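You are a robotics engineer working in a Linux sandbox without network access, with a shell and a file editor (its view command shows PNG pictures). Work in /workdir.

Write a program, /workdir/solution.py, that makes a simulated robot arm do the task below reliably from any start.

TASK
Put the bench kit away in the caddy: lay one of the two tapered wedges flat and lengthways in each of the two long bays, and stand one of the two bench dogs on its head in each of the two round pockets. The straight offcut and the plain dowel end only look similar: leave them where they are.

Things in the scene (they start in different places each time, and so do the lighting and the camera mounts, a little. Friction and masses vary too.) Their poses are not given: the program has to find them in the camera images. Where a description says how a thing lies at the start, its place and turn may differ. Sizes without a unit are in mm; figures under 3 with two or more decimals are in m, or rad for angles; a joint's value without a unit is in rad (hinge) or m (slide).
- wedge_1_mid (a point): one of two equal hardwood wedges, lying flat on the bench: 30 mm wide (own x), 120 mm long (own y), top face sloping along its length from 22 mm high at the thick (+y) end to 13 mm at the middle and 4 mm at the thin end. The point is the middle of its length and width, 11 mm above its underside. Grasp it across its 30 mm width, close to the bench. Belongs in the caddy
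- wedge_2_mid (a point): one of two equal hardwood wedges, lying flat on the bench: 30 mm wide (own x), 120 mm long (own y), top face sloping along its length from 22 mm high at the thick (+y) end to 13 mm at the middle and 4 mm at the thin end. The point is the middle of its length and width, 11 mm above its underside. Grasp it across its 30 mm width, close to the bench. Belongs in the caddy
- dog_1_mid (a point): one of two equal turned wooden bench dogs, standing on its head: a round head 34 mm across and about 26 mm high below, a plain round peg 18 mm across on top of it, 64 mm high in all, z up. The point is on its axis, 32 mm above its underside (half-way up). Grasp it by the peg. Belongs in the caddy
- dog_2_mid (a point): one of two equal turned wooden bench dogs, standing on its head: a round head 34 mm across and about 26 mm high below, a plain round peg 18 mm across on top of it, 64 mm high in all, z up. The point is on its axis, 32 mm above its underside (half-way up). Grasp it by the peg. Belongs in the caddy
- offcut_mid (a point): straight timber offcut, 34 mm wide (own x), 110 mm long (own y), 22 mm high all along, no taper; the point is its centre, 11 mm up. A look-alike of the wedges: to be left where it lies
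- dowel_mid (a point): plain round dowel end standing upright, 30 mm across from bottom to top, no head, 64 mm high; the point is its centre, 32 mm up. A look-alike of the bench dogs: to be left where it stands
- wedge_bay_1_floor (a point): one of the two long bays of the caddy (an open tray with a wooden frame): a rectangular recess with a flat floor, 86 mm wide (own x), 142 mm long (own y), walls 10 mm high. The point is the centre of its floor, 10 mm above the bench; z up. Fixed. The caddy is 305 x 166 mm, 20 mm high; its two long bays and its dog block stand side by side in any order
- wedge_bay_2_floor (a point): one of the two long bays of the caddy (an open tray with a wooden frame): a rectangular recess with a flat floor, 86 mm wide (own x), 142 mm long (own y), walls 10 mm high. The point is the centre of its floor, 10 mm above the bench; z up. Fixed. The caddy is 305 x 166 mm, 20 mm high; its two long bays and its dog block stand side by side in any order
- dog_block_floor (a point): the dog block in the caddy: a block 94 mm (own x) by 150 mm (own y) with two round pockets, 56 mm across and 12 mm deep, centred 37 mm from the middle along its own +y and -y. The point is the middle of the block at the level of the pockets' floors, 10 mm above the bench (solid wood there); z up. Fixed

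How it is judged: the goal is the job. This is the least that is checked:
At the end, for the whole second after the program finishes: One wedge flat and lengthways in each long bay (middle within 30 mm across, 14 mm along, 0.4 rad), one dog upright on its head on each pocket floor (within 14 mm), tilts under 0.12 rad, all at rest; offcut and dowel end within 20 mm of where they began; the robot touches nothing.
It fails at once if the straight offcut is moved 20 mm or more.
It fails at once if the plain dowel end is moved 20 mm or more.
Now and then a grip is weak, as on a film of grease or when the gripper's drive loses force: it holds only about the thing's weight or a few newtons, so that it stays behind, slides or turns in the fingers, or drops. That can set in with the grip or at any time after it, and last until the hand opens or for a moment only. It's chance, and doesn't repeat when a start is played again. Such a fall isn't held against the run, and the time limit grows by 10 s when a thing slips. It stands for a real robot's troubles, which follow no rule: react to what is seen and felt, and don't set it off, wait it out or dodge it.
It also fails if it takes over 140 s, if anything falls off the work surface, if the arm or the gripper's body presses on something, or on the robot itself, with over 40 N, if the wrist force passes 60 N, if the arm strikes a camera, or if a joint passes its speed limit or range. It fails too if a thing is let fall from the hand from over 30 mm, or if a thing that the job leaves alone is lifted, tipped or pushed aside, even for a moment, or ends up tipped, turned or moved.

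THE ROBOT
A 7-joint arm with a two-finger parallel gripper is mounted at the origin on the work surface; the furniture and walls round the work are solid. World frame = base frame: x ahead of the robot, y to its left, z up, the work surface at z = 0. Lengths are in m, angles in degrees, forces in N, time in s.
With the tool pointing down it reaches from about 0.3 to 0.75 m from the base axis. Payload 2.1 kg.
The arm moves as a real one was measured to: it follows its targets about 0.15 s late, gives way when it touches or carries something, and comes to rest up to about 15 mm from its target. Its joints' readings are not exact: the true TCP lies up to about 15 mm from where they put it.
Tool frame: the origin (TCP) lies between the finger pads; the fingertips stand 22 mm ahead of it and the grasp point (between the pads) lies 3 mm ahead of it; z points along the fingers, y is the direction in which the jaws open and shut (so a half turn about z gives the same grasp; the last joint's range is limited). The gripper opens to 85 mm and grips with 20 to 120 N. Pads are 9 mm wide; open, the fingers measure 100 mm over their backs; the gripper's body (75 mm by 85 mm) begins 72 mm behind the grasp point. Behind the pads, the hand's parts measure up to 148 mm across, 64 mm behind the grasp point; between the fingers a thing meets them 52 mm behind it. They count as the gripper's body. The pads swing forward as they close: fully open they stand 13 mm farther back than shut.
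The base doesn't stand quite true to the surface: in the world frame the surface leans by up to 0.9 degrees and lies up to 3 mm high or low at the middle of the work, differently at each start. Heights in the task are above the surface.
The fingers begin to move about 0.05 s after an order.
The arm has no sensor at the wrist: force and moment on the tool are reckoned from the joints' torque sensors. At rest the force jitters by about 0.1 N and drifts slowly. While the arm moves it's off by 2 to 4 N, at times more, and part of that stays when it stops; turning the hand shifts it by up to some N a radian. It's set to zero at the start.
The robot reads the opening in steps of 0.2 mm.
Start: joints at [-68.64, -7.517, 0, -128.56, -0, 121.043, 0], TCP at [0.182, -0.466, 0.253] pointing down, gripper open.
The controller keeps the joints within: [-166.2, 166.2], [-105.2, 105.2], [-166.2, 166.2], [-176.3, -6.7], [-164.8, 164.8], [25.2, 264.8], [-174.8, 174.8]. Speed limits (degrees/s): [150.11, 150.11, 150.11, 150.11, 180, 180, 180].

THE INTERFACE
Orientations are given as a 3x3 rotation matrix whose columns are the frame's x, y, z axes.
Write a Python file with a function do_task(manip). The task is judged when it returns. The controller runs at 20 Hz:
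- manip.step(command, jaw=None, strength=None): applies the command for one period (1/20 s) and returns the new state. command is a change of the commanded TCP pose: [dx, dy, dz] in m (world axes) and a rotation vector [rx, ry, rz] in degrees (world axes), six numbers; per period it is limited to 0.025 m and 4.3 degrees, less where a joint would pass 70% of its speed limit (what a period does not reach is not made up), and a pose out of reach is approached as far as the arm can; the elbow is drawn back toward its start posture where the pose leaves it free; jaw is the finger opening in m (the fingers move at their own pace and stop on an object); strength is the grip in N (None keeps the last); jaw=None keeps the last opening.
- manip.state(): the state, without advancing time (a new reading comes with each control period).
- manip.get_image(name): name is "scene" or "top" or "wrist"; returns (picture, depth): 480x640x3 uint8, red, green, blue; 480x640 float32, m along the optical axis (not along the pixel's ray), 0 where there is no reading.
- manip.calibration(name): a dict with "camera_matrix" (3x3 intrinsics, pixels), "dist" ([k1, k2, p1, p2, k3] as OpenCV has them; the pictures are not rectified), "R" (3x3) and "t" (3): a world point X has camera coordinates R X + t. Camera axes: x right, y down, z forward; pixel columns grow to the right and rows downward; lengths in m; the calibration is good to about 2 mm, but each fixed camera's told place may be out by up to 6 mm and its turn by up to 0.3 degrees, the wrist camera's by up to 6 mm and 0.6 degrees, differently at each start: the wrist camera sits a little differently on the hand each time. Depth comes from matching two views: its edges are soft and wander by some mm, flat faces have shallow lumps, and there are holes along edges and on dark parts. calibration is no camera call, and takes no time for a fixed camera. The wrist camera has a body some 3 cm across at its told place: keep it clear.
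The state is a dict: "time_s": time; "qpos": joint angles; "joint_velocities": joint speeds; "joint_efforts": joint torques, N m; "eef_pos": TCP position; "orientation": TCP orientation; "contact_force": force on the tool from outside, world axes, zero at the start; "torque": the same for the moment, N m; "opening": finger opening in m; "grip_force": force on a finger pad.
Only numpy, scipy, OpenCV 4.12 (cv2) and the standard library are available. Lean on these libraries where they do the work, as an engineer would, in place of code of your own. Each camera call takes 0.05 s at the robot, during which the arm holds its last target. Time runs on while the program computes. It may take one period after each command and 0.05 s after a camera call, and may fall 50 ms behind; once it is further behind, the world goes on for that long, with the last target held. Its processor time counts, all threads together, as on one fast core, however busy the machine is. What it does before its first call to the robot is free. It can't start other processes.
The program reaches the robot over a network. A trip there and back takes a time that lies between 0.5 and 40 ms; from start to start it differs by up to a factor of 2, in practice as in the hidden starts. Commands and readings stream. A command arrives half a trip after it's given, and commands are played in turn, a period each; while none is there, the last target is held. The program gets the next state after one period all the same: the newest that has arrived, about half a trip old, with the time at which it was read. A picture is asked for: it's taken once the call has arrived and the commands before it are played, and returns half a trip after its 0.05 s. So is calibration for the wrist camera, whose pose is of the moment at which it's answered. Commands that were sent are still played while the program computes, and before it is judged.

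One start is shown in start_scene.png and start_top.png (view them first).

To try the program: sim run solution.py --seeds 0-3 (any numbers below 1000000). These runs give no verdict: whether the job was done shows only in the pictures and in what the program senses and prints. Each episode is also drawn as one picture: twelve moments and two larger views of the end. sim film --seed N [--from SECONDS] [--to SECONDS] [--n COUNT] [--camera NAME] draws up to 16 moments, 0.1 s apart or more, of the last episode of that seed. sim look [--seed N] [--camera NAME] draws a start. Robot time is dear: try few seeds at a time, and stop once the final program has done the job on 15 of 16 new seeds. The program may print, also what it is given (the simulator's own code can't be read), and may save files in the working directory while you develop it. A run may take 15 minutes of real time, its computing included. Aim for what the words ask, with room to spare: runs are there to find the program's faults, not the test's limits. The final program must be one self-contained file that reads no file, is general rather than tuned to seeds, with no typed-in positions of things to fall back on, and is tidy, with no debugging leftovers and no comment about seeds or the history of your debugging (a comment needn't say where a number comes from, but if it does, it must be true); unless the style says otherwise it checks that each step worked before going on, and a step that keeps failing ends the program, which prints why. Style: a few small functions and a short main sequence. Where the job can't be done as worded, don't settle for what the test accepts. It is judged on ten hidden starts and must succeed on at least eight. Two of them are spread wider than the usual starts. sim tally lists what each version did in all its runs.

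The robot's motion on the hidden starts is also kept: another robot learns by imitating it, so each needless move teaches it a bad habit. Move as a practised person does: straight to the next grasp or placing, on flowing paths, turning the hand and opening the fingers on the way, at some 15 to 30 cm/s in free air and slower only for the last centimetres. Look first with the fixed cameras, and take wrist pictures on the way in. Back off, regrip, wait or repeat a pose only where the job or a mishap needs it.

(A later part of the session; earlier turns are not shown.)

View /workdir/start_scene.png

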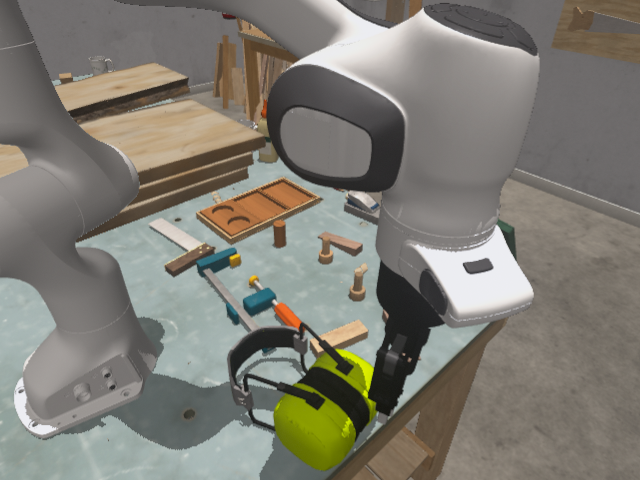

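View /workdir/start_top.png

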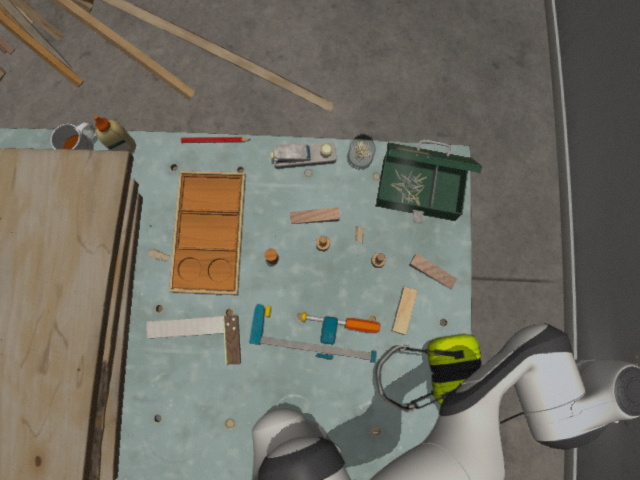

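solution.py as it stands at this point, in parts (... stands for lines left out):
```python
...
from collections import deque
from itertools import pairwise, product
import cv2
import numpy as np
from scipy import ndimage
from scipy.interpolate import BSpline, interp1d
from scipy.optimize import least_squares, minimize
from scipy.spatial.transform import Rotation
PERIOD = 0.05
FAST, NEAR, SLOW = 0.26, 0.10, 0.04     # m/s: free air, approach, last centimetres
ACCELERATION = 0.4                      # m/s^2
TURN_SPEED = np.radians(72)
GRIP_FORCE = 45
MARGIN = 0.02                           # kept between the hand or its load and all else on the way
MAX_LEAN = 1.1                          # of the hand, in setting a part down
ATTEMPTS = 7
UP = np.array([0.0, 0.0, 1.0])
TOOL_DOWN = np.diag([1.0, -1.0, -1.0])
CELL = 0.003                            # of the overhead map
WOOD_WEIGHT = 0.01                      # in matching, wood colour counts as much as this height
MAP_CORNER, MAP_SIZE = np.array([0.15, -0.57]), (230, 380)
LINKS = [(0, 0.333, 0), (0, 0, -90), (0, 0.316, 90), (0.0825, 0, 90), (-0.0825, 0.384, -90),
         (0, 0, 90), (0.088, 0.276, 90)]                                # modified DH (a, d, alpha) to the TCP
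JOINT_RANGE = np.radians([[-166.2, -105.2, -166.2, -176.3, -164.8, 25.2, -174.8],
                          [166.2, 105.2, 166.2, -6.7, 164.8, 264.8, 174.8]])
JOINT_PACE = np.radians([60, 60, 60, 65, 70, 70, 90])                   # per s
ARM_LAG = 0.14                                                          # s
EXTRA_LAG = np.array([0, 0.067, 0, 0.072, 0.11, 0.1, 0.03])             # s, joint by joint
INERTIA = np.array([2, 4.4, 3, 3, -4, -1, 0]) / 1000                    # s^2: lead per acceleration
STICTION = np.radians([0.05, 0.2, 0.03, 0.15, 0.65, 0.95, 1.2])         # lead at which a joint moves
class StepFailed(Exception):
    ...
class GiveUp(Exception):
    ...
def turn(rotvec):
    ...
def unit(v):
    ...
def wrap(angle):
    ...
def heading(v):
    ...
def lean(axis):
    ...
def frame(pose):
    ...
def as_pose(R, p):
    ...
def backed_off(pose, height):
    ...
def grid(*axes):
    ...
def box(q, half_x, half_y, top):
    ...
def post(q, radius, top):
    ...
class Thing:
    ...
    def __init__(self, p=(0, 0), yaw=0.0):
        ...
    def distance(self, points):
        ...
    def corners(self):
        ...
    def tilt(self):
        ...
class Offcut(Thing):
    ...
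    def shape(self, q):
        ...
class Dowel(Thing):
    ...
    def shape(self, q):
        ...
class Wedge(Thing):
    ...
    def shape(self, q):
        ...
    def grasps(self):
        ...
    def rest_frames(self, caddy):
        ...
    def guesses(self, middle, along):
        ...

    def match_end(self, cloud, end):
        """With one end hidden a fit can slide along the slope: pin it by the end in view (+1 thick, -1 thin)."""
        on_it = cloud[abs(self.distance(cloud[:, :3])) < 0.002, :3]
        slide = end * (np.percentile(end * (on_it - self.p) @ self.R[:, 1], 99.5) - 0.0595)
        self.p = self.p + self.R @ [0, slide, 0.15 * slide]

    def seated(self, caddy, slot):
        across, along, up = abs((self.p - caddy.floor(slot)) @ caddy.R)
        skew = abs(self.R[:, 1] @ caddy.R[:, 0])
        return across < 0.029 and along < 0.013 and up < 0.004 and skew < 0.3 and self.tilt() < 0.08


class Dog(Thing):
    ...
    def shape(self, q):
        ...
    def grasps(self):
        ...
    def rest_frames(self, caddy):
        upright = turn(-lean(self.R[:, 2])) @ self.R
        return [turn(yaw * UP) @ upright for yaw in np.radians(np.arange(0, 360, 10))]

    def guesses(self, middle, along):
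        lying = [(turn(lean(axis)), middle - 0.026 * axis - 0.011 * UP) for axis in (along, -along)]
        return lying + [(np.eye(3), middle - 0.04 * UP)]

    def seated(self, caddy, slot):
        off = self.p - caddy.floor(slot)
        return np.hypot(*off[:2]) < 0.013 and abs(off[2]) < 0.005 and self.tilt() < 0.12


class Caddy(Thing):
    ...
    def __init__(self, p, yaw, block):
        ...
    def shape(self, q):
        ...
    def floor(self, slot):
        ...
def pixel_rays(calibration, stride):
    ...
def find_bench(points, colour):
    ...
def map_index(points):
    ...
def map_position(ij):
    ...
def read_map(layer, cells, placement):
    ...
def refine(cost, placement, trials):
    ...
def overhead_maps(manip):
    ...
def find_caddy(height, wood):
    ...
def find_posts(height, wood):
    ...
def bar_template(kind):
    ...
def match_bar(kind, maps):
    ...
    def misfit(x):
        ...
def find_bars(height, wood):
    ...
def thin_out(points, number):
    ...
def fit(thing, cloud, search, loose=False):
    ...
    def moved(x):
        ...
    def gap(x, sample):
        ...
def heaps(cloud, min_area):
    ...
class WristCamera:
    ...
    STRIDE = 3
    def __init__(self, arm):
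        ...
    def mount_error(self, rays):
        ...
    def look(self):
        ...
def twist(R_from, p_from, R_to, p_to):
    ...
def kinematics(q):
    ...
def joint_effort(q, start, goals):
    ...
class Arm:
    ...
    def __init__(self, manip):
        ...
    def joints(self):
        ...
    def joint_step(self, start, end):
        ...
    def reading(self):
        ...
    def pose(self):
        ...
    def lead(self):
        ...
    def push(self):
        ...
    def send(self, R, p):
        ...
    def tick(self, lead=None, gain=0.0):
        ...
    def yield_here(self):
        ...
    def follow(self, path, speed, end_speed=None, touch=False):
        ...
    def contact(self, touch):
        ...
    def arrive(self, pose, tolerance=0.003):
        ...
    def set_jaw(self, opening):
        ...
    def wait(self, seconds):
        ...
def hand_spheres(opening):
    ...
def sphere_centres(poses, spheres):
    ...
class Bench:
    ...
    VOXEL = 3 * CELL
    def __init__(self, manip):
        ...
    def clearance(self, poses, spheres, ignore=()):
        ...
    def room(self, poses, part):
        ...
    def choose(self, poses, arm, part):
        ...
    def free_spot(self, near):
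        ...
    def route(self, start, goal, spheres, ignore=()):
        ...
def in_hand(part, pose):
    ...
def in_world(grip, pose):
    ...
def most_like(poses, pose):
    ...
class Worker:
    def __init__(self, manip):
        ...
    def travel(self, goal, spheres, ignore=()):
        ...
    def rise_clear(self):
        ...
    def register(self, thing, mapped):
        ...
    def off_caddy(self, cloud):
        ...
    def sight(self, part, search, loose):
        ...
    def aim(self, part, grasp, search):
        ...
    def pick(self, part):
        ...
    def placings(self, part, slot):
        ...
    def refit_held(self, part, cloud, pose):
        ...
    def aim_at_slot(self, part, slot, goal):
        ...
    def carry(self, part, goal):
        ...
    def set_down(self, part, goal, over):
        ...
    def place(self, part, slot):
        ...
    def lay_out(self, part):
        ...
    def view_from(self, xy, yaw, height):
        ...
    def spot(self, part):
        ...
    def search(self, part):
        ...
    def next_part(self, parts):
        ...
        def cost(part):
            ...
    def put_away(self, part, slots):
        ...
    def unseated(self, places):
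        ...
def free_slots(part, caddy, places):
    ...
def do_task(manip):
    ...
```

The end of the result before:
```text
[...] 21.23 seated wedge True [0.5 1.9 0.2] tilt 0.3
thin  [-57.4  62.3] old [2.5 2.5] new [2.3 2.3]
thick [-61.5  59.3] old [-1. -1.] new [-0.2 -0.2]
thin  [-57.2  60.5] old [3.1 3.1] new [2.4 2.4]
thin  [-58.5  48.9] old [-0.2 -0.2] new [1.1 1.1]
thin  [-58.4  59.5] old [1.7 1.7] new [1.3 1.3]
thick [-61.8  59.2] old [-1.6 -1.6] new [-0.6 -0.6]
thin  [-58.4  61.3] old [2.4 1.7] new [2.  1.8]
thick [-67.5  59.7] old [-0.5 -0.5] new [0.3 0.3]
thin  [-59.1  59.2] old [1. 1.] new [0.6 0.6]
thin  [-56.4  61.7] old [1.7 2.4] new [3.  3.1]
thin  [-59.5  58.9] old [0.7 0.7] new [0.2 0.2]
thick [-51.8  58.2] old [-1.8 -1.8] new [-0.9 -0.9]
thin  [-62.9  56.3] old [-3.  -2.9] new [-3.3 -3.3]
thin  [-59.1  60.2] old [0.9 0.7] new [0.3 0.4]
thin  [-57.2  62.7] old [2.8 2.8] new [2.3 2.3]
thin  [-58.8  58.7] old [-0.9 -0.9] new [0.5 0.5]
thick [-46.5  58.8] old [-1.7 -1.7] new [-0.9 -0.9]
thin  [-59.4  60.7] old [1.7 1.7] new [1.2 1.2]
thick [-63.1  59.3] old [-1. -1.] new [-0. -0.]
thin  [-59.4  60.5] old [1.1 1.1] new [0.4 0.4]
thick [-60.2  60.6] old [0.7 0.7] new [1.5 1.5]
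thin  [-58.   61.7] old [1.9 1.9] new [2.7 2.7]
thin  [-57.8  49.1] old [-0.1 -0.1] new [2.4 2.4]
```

```bash
cd /workdir && diff prev.py solution.py; sim run solution.py --seeds 300,307,316,324,327,329,330,334 2>&1 | tail -80
```

```text
165a166,171
>     def match_end(self, cloud, end):
>         """With one end hidden a fit can slide along the slope: pin it by the end in view (+1 thick, -1 thin)."""
>         on_it = cloud[abs(self.distance(cloud[:, :3])) < 0.002, :3]
>         slide = end * (np.percentile(end * (on_it - self.p) @ self.R[:, 1], 99.5) - 0.0595)
>         self.p = self.p + self.R @ [0, slide, 0.15 * slide]
> 
852a859,860
>                 if type(part) is Wedge:
>                     part.match_end(cloud, -np.sign(R[0, 1]))        # the camera is on the tool's -x side
seed 300: ran (29.47 s, 0.4 s of it while the program computed)
  peaks (forces smoothed over 0.04 s; joint_speed as a share of its limit): {'wrist_N': 9.28, 'joint_speed': 0.36}
  printed:
    All four parts are in the caddy.
seed 307: ran (27.67 s, 0.45 s of it while the program computed)
  peaks (forces smoothed over 0.04 s; joint_speed as a share of its limit): {'wrist_N': 7.62, 'joint_speed': 0.29}
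  printed:
    All four parts are in the caddy.
seed 316: ran (29.45 s, 0.42 s of it while the program computed)
  peaks (forces smoothed over 0.04 s; joint_speed as a share of its limit): {'wrist_N': 6.68, 'joint_speed': 0.47}
  printed:
    All four parts are in the caddy.
seed 324: ran (32.11 s, 0.5 s of it while the program computed)
  peaks (forces smoothed over 0.04 s; joint_speed as a share of its limit): {'wrist_N': 7.92, 'joint_speed': 0.34}
  printed:
    All four parts are in the caddy.
seed 327: ran (31.04 s, 0.41 s of it while the program computed)
  peaks (forces smoothed over 0.04 s; joint_speed as a share of its limit): {'wrist_N': 6.59, 'joint_speed': 0.29}
  printed:
    All four parts are in the caddy.
seed 329: ran (30.73 s, 0.42 s of it while the program computed)
  peaks (forces smoothed over 0.04 s; joint_speed as a share of its limit): {'wrist_N': 6.3, 'joint_speed': 0.39}
  printed:
    All four parts are in the caddy.
seed 330: ran (36.11 s, 0.42 s of it while the program computed)
  peaks (forces smoothed over 0.04 s; joint_speed as a share of its limit): {'wrist_N': 7.1, 'joint_speed': 0.37}
  printed:
    4.8 s, bench dog: it slipped out of the fingers
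    8.6 s, bench dog: it slipped out of the fingers
    All four parts are in the caddy.
seed 334: ran (30.03 s, 0.47 s of it while the program computed)
  peaks (forces smoothed over 0.04 s; joint_speed as a share of its limit): {'wrist_N': 6.77, 'joint_speed': 0.37}
  printed:
    All four parts are in the caddy.
seed 300 drawn, picture: /workdir/pics/film_72_300.png
seed 307 drawn, picture: /workdir/pics/film_72_307.png
seed 316 drawn, picture: /workdir/pics/film_72_316.png
seed 324 drawn, picture: /workdir/pics/film_72_324.png
seed 327 drawn, picture: /workdir/pics/film_72_327.png
seed 329 drawn, picture: /workdir/pics/film_72_329.png
seed 330 drawn, picture: /workdir/pics/film_72_330.png
seed 334 drawn, picture: /workdir/pics/film_72_334.png
8 run
```

```bash
cd /workdir && sim run solution.py --seeds 335,301-306,308 2>&1 | tail -80; sim tally | tail -12; cat sheet.py
```

```bash
cd /workdir && sim film --seed 330 --from 3 --to 13 --n 16
```

```text
seed 335: ran (35.45 s, 0.42 s of it while the program computed)
  peaks (forces smoothed over 0.04 s; joint_speed as a share of its limit): {'wrist_N': 6.75, 'joint_speed': 0.37}
  printed:
    12.1 s, bench dog: it slipped out of the fingers
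    All four parts are in the caddy.
seed 301: ran (31.46 s, 0.42 s of it while the program computed)
  peaks (forces smoothed over 0.04 s; joint_speed as a share of its limit): {'wrist_N': 9.99, 'joint_speed': 0.39}
  printed:
    All four parts are in the caddy.
seed 302: ran (27.94 s, 0.43 s of it while the program computed)
  peaks (forces smoothed over 0.04 s; joint_speed as a share of its limit): {'wrist_N': 6.75, 'joint_speed': 0.24}
  printed:
    All four parts are in the caddy.
seed 303: ran (33.01 s, 0.42 s of it while the program computed)
  peaks (forces smoothed over 0.04 s; joint_speed as a share of its limit): {'wrist_N': 5.99, 'joint_speed': 0.36}
  printed:
    All four parts are in the caddy.
seed 304: ran (34.47 s, 0.57 s of it while the program computed)
  peaks (forces smoothed over 0.04 s; joint_speed as a share of its limit): {'wrist_N': 9.43, 'joint_speed': 0.34}
  printed:
    18.1 s, wedge: it slipped out of the fingers
    All four parts are in the caddy.
seed 305: ran (30.24 s, 0.25 s of it while the program computed)
  peaks (forces smoothed over 0.04 s; joint_speed as a share of its limit): {'wrist_N': 6.34, 'joint_speed': 0.47}
  printed:
    All four parts are in the caddy.
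seed 306: ran (27.91 s, 0.38 s of it while the program computed)
  peaks (forces smoothed over 0.04 s; joint_speed as a share of its limit): {'wrist_N': 6.59, 'joint_speed': 0.44}
  printed:
    All four parts are in the caddy.
seed 308: ran (29.46 s, 0.26 s of it while the program computed)
  peaks (forces smoothed over 0.04 s; joint_speed as a share of its limit): {'wrist_N': 6.19, 'joint_speed': 0.29}
  printed:
    All four parts are in the caddy.
seed 301 drawn, picture: /workdir/pics/film_80_301.png
seed 302 drawn, picture: /workdir/pics/film_80_302.png
seed 303 drawn, picture: /workdir/pics/film_80_303.png
seed 304 drawn, picture: /workdir/pics/film_80_304.png
seed 305 drawn, picture: /workdir/pics/film_80_305.png
seed 306 drawn, picture: /workdir/pics/film_80_306.png
seed 308 drawn, picture: /workdir/pics/film_80_308.png
seed 335 drawn, picture: /workdir/pics/film_80_335.png
8 run
version 7, devi.py: 2 runs, on seeds 10-11; peak wrist force 13 N, highest fall 49 mm, largest shift of a thing to be left alone 0 mm
version 8, devi.py: 2 runs, on seeds 10-11; peak wrist force 7 N, highest fall 43 mm, largest shift of a thing to be left alone 0 mm
version 9, dev.py: 6 runs, on seeds 12-17; peak wrist force 8 N, highest fall 8 mm, largest shift of a thing to be left alone 0 mm
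version 10, dev.py: 1 runs, on seeds 15; peak wrist force 7 N, highest fall 0 mm, largest shift of a thing to be left alone 0 mm
version 11, dev.py: 2 runs, on seeds 15,18; peak wrist force 9 N, highest fall 0 mm, largest shift of a thing to be left alone 0 mm
version 12, dev.py: 3 runs, on seeds 19-21; peak wrist force 9 N, highest fall 0 mm, largest shift of a thing to be left alone 0 mm
version 13, devi.py: 3 runs, on seeds 22-24; peak wrist force 8 N, highest fall 50 mm, largest shift of a thing to be left alone 0 mm
version 14, devi.py: 2 runs, on seeds 22-23; peak wrist force 8 N, highest fall 43 mm, largest shift of a thing to be left alone 0 mm
version 15, devi.py: 4 runs, on seeds 23,25-27; peak wrist force 11 N, highest fall 50 mm, largest shift of a thing to be left alone 0 mm
version 16, solution.py: 16 runs, on seeds 100-115; peak wrist force 9 N, highest fall 1 mm, largest shift of a thing to be left alone 0 mm
version 17, dev.py: 1 runs, on seeds 114; peak wrist force 7 N, highest fall 0 mm, largest shift of a thing to be left alone 0 mm
version 18, solution.py as it stands: 16 runs, on seeds 300-308,316,324,327,329-330,334-335; peak wrist force 10 N, highest fall 1 mm, largest shift of a thing to be left alone 0 mm
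import sys,cv2,numpy as np,glob
for k in range(2):
    o=[]
    for s in range(100+8*k,108+8*k):
        f=cv2.imread(sorted(glob.glob('pics/film_*_%d.png'%s))[-1])[675:]
        a=cv2.resize(cv2.imread(sys.argv[s-99]),(600,450));e=f[:,600:]
        c=lambda x:cv2.resize(x[110:310,200:450],(325,260))
        o.append(np.hstack([cv2.resize(f[:,:600],(347,260)),c(a),c(e)]))
    cv2.imwrite('m%d.png'%k,np.vstack([np.hstack(o[i:i+2]) for i in range(0,8,2)]))
```

```text
picture: /workdir/pics/part_2_330.png
```

```bash
cd /workdir && cat > sheet2.py <<'E'
import cv2,numpy as np,glob
S=[300,301,302,303,304,305,306,307,308,316,324,327,329,330,334,335]
for k in range(2):
    o=[]
    for s in S[8*k:8*k+8]:
        f=cv2.imread(sorted(glob.glob('pics/film_*_%d.png'%s))[-1])[675:]
        e=cv2.resize(f[:,600:][90:330,170:470],(500,400)); cv2.putText(e,str(s),(5,25),0,0.8,(0,255,255),2)
        o.append(e)
    cv2.imwrite('m%d.png'%k,np.vstack([np.hstack(o[i:i+4]) for i in range(0,8,4)]))
E
python3 sheet2.py
```

View /workdir/m0.png

View /workdir/m1.png

View /workdir/pics/part_2_330.png

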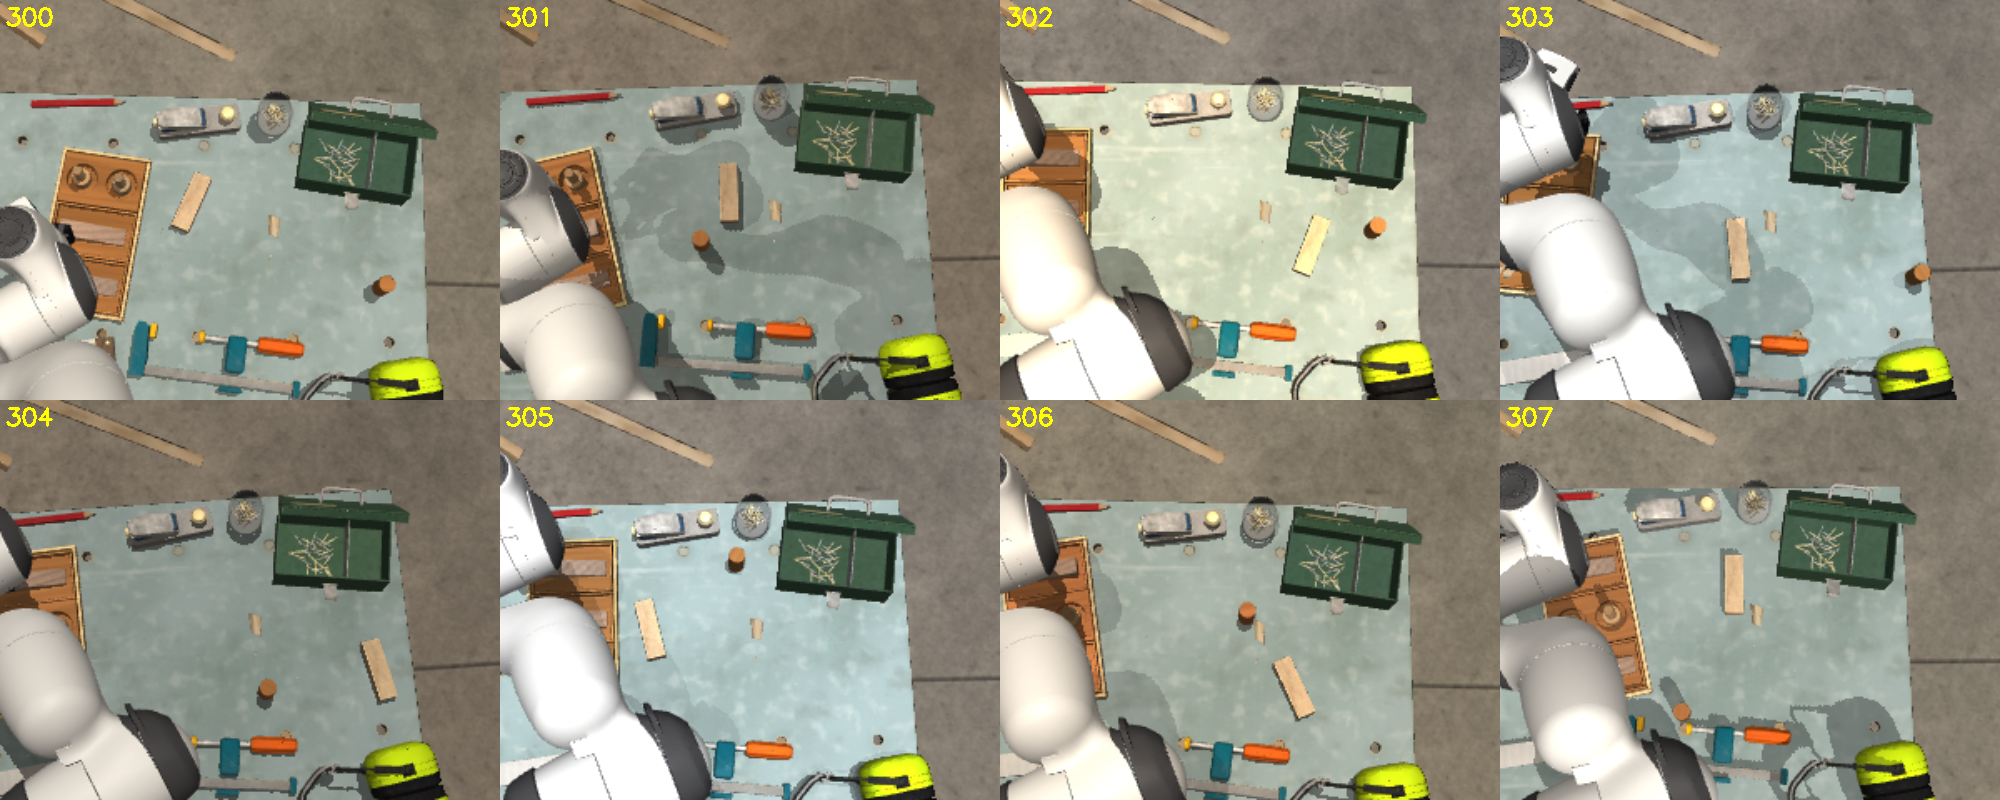

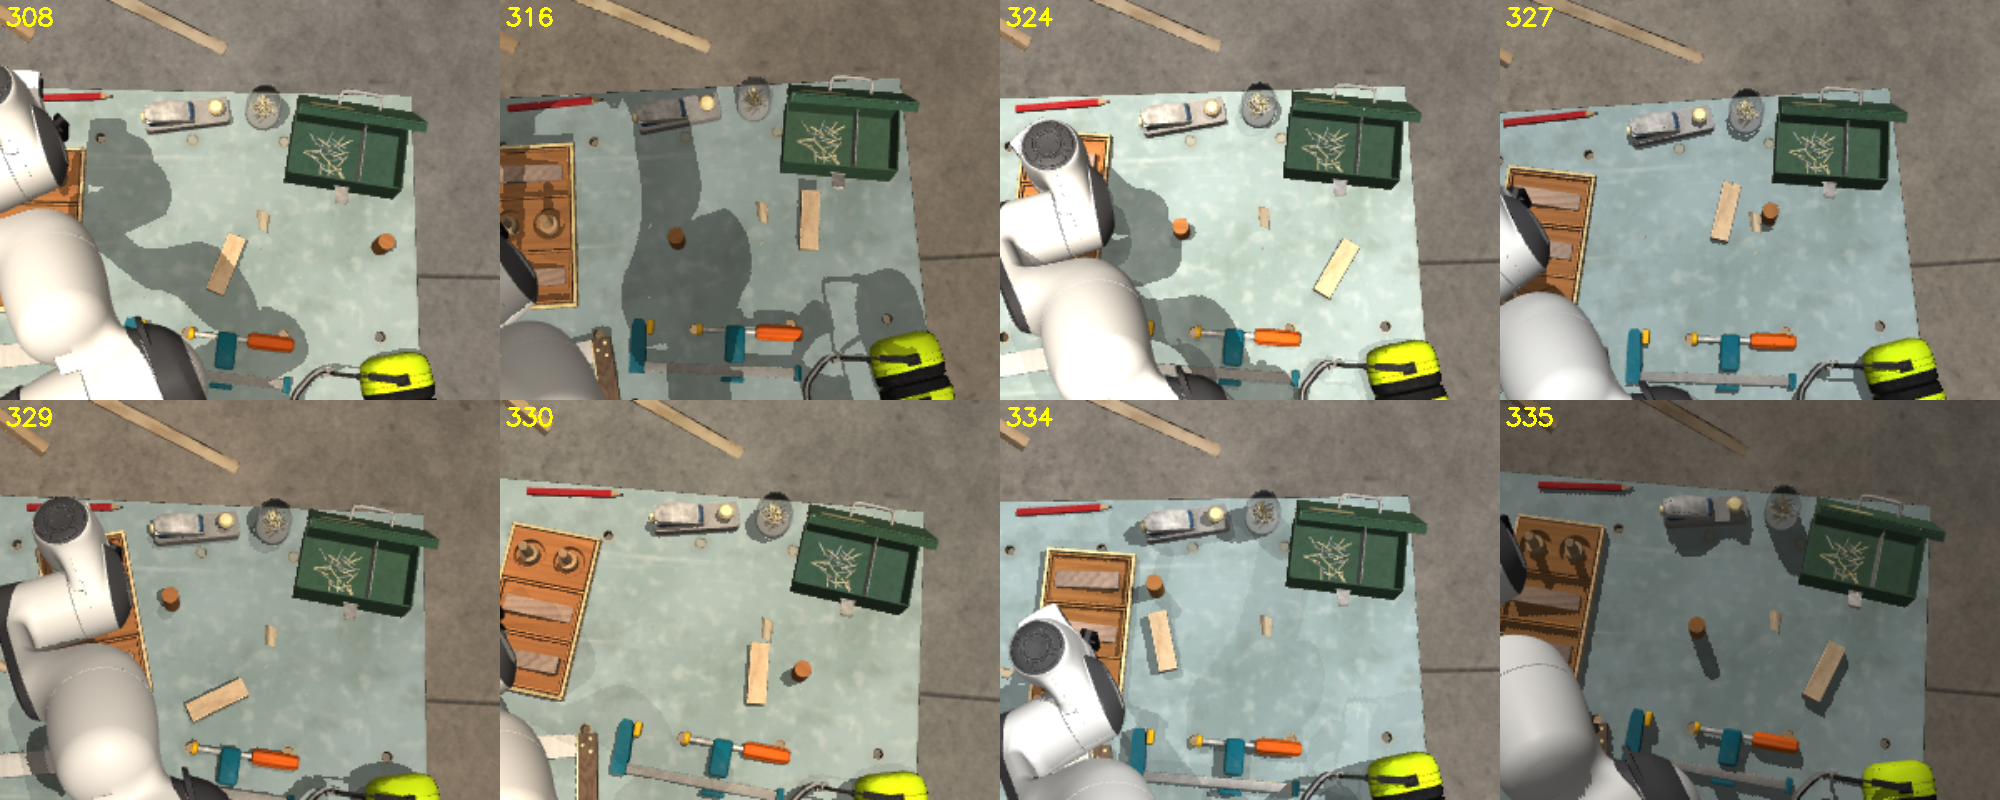

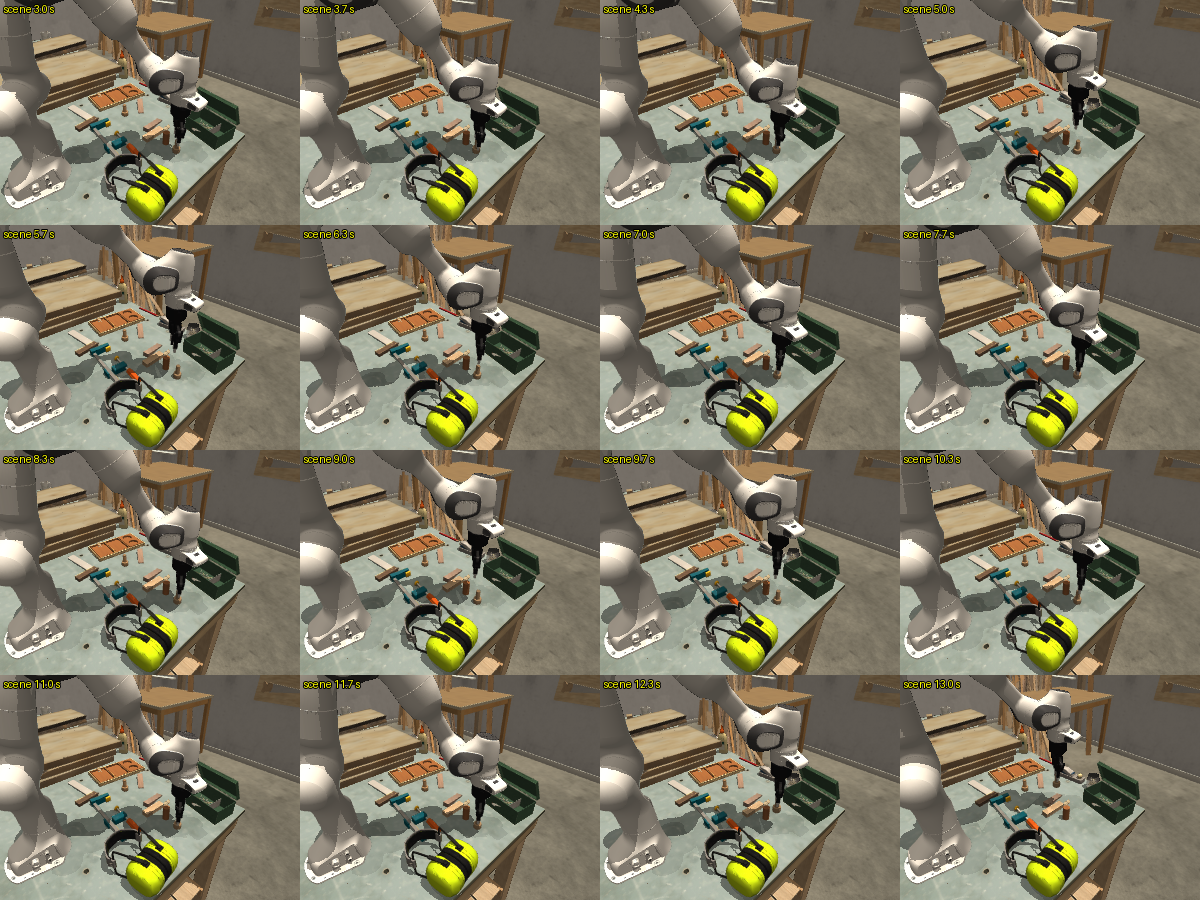

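```bash
cd /workdir && cat > sheet2.py <<'E'
import cv2,numpy as np,glob
S=[300,301,302,303,304,305,306,307,308,316,324,327,329,330,334,335]
o=[]
for s in S:
    f=cv2.imread(sorted(glob.glob('pics/film_*_%d.png'%s))[-1])[675:]
    e=cv2.resize(f[:,:600],(480,360)); cv2.putText(e,str(s),(5,45),0,0.8,(0,255,255),2)
    o.append(e)
cv2.imwrite('m0.png',np.vstack([np.hstack(o[i:i+4]) for i in range(0,16,4)]))
E
python3 sheet2.py; grep -nE "print\(|open\(|seed|import |TODO|debug" solution.py; wc -l solution.py; tail -45 solution.py; grep -n "def seated" -A22 solution.py
```

View /workdir/m0.png

```text
9:from collections import deque
10:from itertools import pairwise, product
12:import cv2
13:import numpy as np
14:from scipy import ndimage
15:from scipy.interpolate import BSpline, interp1d
16:from scipy.optimize import least_squares, minimize
17:from scipy.spatial.transform import Rotation
991:                print(f"{arm.state['time_s']:.1f} s, {part.name}: {reason}")
1025:        print("All four parts are in the caddy.")
1027:        print(f"Stopped: {reason}.")
1027 solution.py
                            return slot
                if not arm.holding:
                    self.pick(part)
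                self.place(part, slots[0])
                if part.seated(self.caddy, slots[0]):
                    return slots[0]
                raise StepFailed("it is not seated in its place")
            except StepFailed as reason:
                print(f"{arm.state['time_s']:.1f} s, {part.name}: {reason}")
        raise GiveUp(f"a {part.name} could not be put away in {ATTEMPTS} attempts")

    def unseated(self, places):
        """After a mishap at the caddy, look it over; returns the parts that are out of place."""
        if not self.caddy_disturbed:
            return []
        self.caddy_disturbed = False
        yaw = self.arm.lead()[3]
        yaw += wrap(2 * (heading(self.caddy.R[:, 1]) - yaw)) / 2
        self.view_from(self.caddy.p[:2] + 0.03 * np.array([np.cos(yaw), np.sin(yaw)]), yaw, 0.18)
        cloud = self.off_caddy(self.camera.look()[0])
        return [part for part, slot in places.items()
                if not (fit(part, cloud, 0.01, loose=True) and part.seated(self.caddy, slot))]


def free_slots(part, caddy, places):
    """For a wedge the nearer bay first; for a dog the farther pocket, so that the next need not pass it."""
    taken = [slot for other, slot in places.items() if other is not part]
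    return sorted((slot for slot in caddy.slots[type(part)] if slot not in taken),
                  key=lambda slot: np.linalg.norm(caddy.floor(slot) - part.p), reverse=type(part) is Dog)


def do_task(manip):
    try:
        worker = Worker(manip)
        places = {}
        parts = [thing for thing in worker.bench.things if type(thing) in (Wedge, Dog)]
        while parts:
            part = worker.next_part(parts)
            places[part] = worker.put_away(part, free_slots(part, worker.caddy, places))
            parts.remove(part)
            parts = parts or worker.unseated(places)
        worker.rise_clear()
        print("All four parts are in the caddy.")
    except (GiveUp, StepFailed) as reason:
        print(f"Stopped: {reason}.")
172:    def seated(self, caddy, slot):
173-        across, along, up = abs((self.p - caddy.floor(slot)) @ caddy.R)
174-        skew = abs(self.R[:, 1] @ caddy.R[:, 0])
175-        return across < 0.029 and along < 0.013 and up < 0.004 and skew < 0.3 and self.tilt() < 0.08
176-
177-
178-class Dog(Thing):
179-    name, reach = "bench dog", 0.03
180-    width, opening, min_area = 0.018, 0.046, 0.0004
181-    lift = 0.036
182-    outline = np.array([[r * np.cos(a), r * np.sin(a), z] for a in np.arange(12) * np.pi / 6
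183-                        for r, z in ((0.017, 0), (0.017, 0.0225), (0.009, 0.064))])
184-
185-    def shape(self, q):
186-        return np.minimum(post(q, 0.017, 0.0225), post(q, 0.009, 0.064))
187-
188-    def grasps(self):
189-        """By the peg. A fallen dog is taken with the hand leaning about half as far as it does,
190-        so that the hand leans the other way when the dog stands; or else from above, to move it."""
191-        axis = self.R[:, 2]
192-        if self.tilt() < 0.2:
193-            frames = [turn(yaw * UP) @ TOOL_DOWN for yaw in np.radians(np.arange(0, 360, 10))]
194-        else:
--
211:    def seated(self, caddy, slot):
212-        off = self.p - caddy.floor(slot)
213-        return np.hypot(*off[:2]) < 0.013 and abs(off[2]) < 0.005 and self.tilt() < 0.12
214-
215-
216-class Caddy(Thing):
217-    name, reach, min_area = "caddy", 0.18, 0.006
218-    sections = (-0.096, 0.0, 0.096)
219-
220-    def __init__(self, p, yaw, block):
221-        super().__init__(p, yaw)
222-        self.block = block
223-        self.slots = {Wedge: [(x, 0.0) for x in self.sections if x != block],
224-                      Dog: [(block, 0.037), (block, -0.037)]}
225-
226-    def shape(self, q):
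227-        x, y, z = q[..., 0], q[..., 1], q[..., 2]
228-        solid = np.minimum(box(q, 0.1525, 0.083, 0.02), box(q - [self.block, 0, 0], 0.047, 0.075, 0.022))
229-        (a, _), (b, _) = self.slots[Wedge]
230-        bays = np.maximum(np.minimum(abs(x - a), abs(x - b)) - 0.043, abs(y) - 0.071)
231-        pockets = np.hypot(x - self.block, abs(y) - 0.037) - 0.028
232-        return np.maximum(solid, np.minimum(-np.minimum(bays, pockets), z - 0.01))
233-
```

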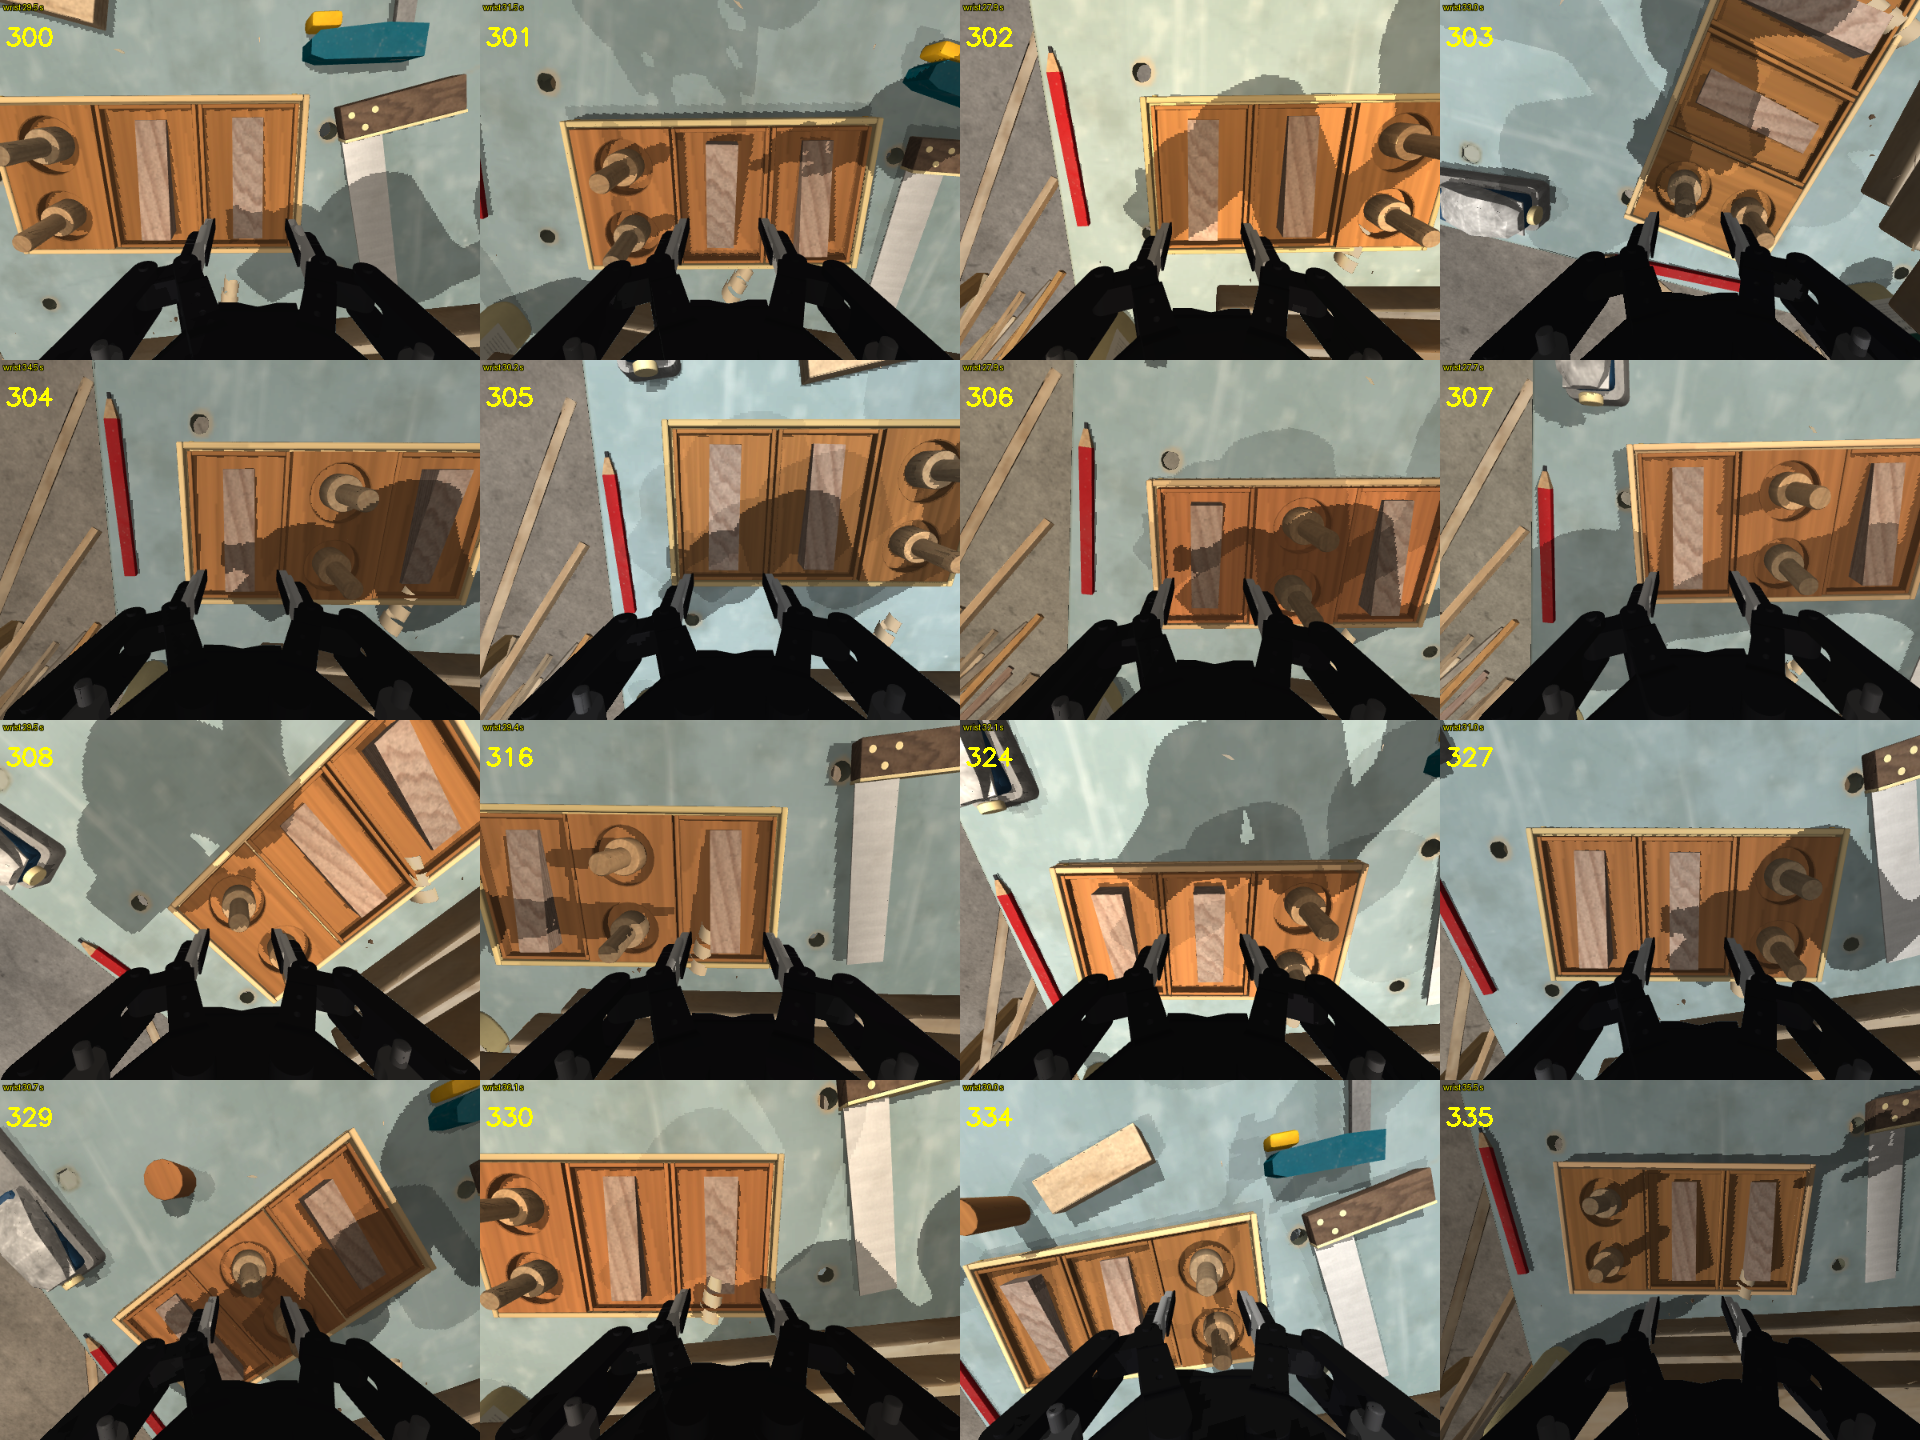

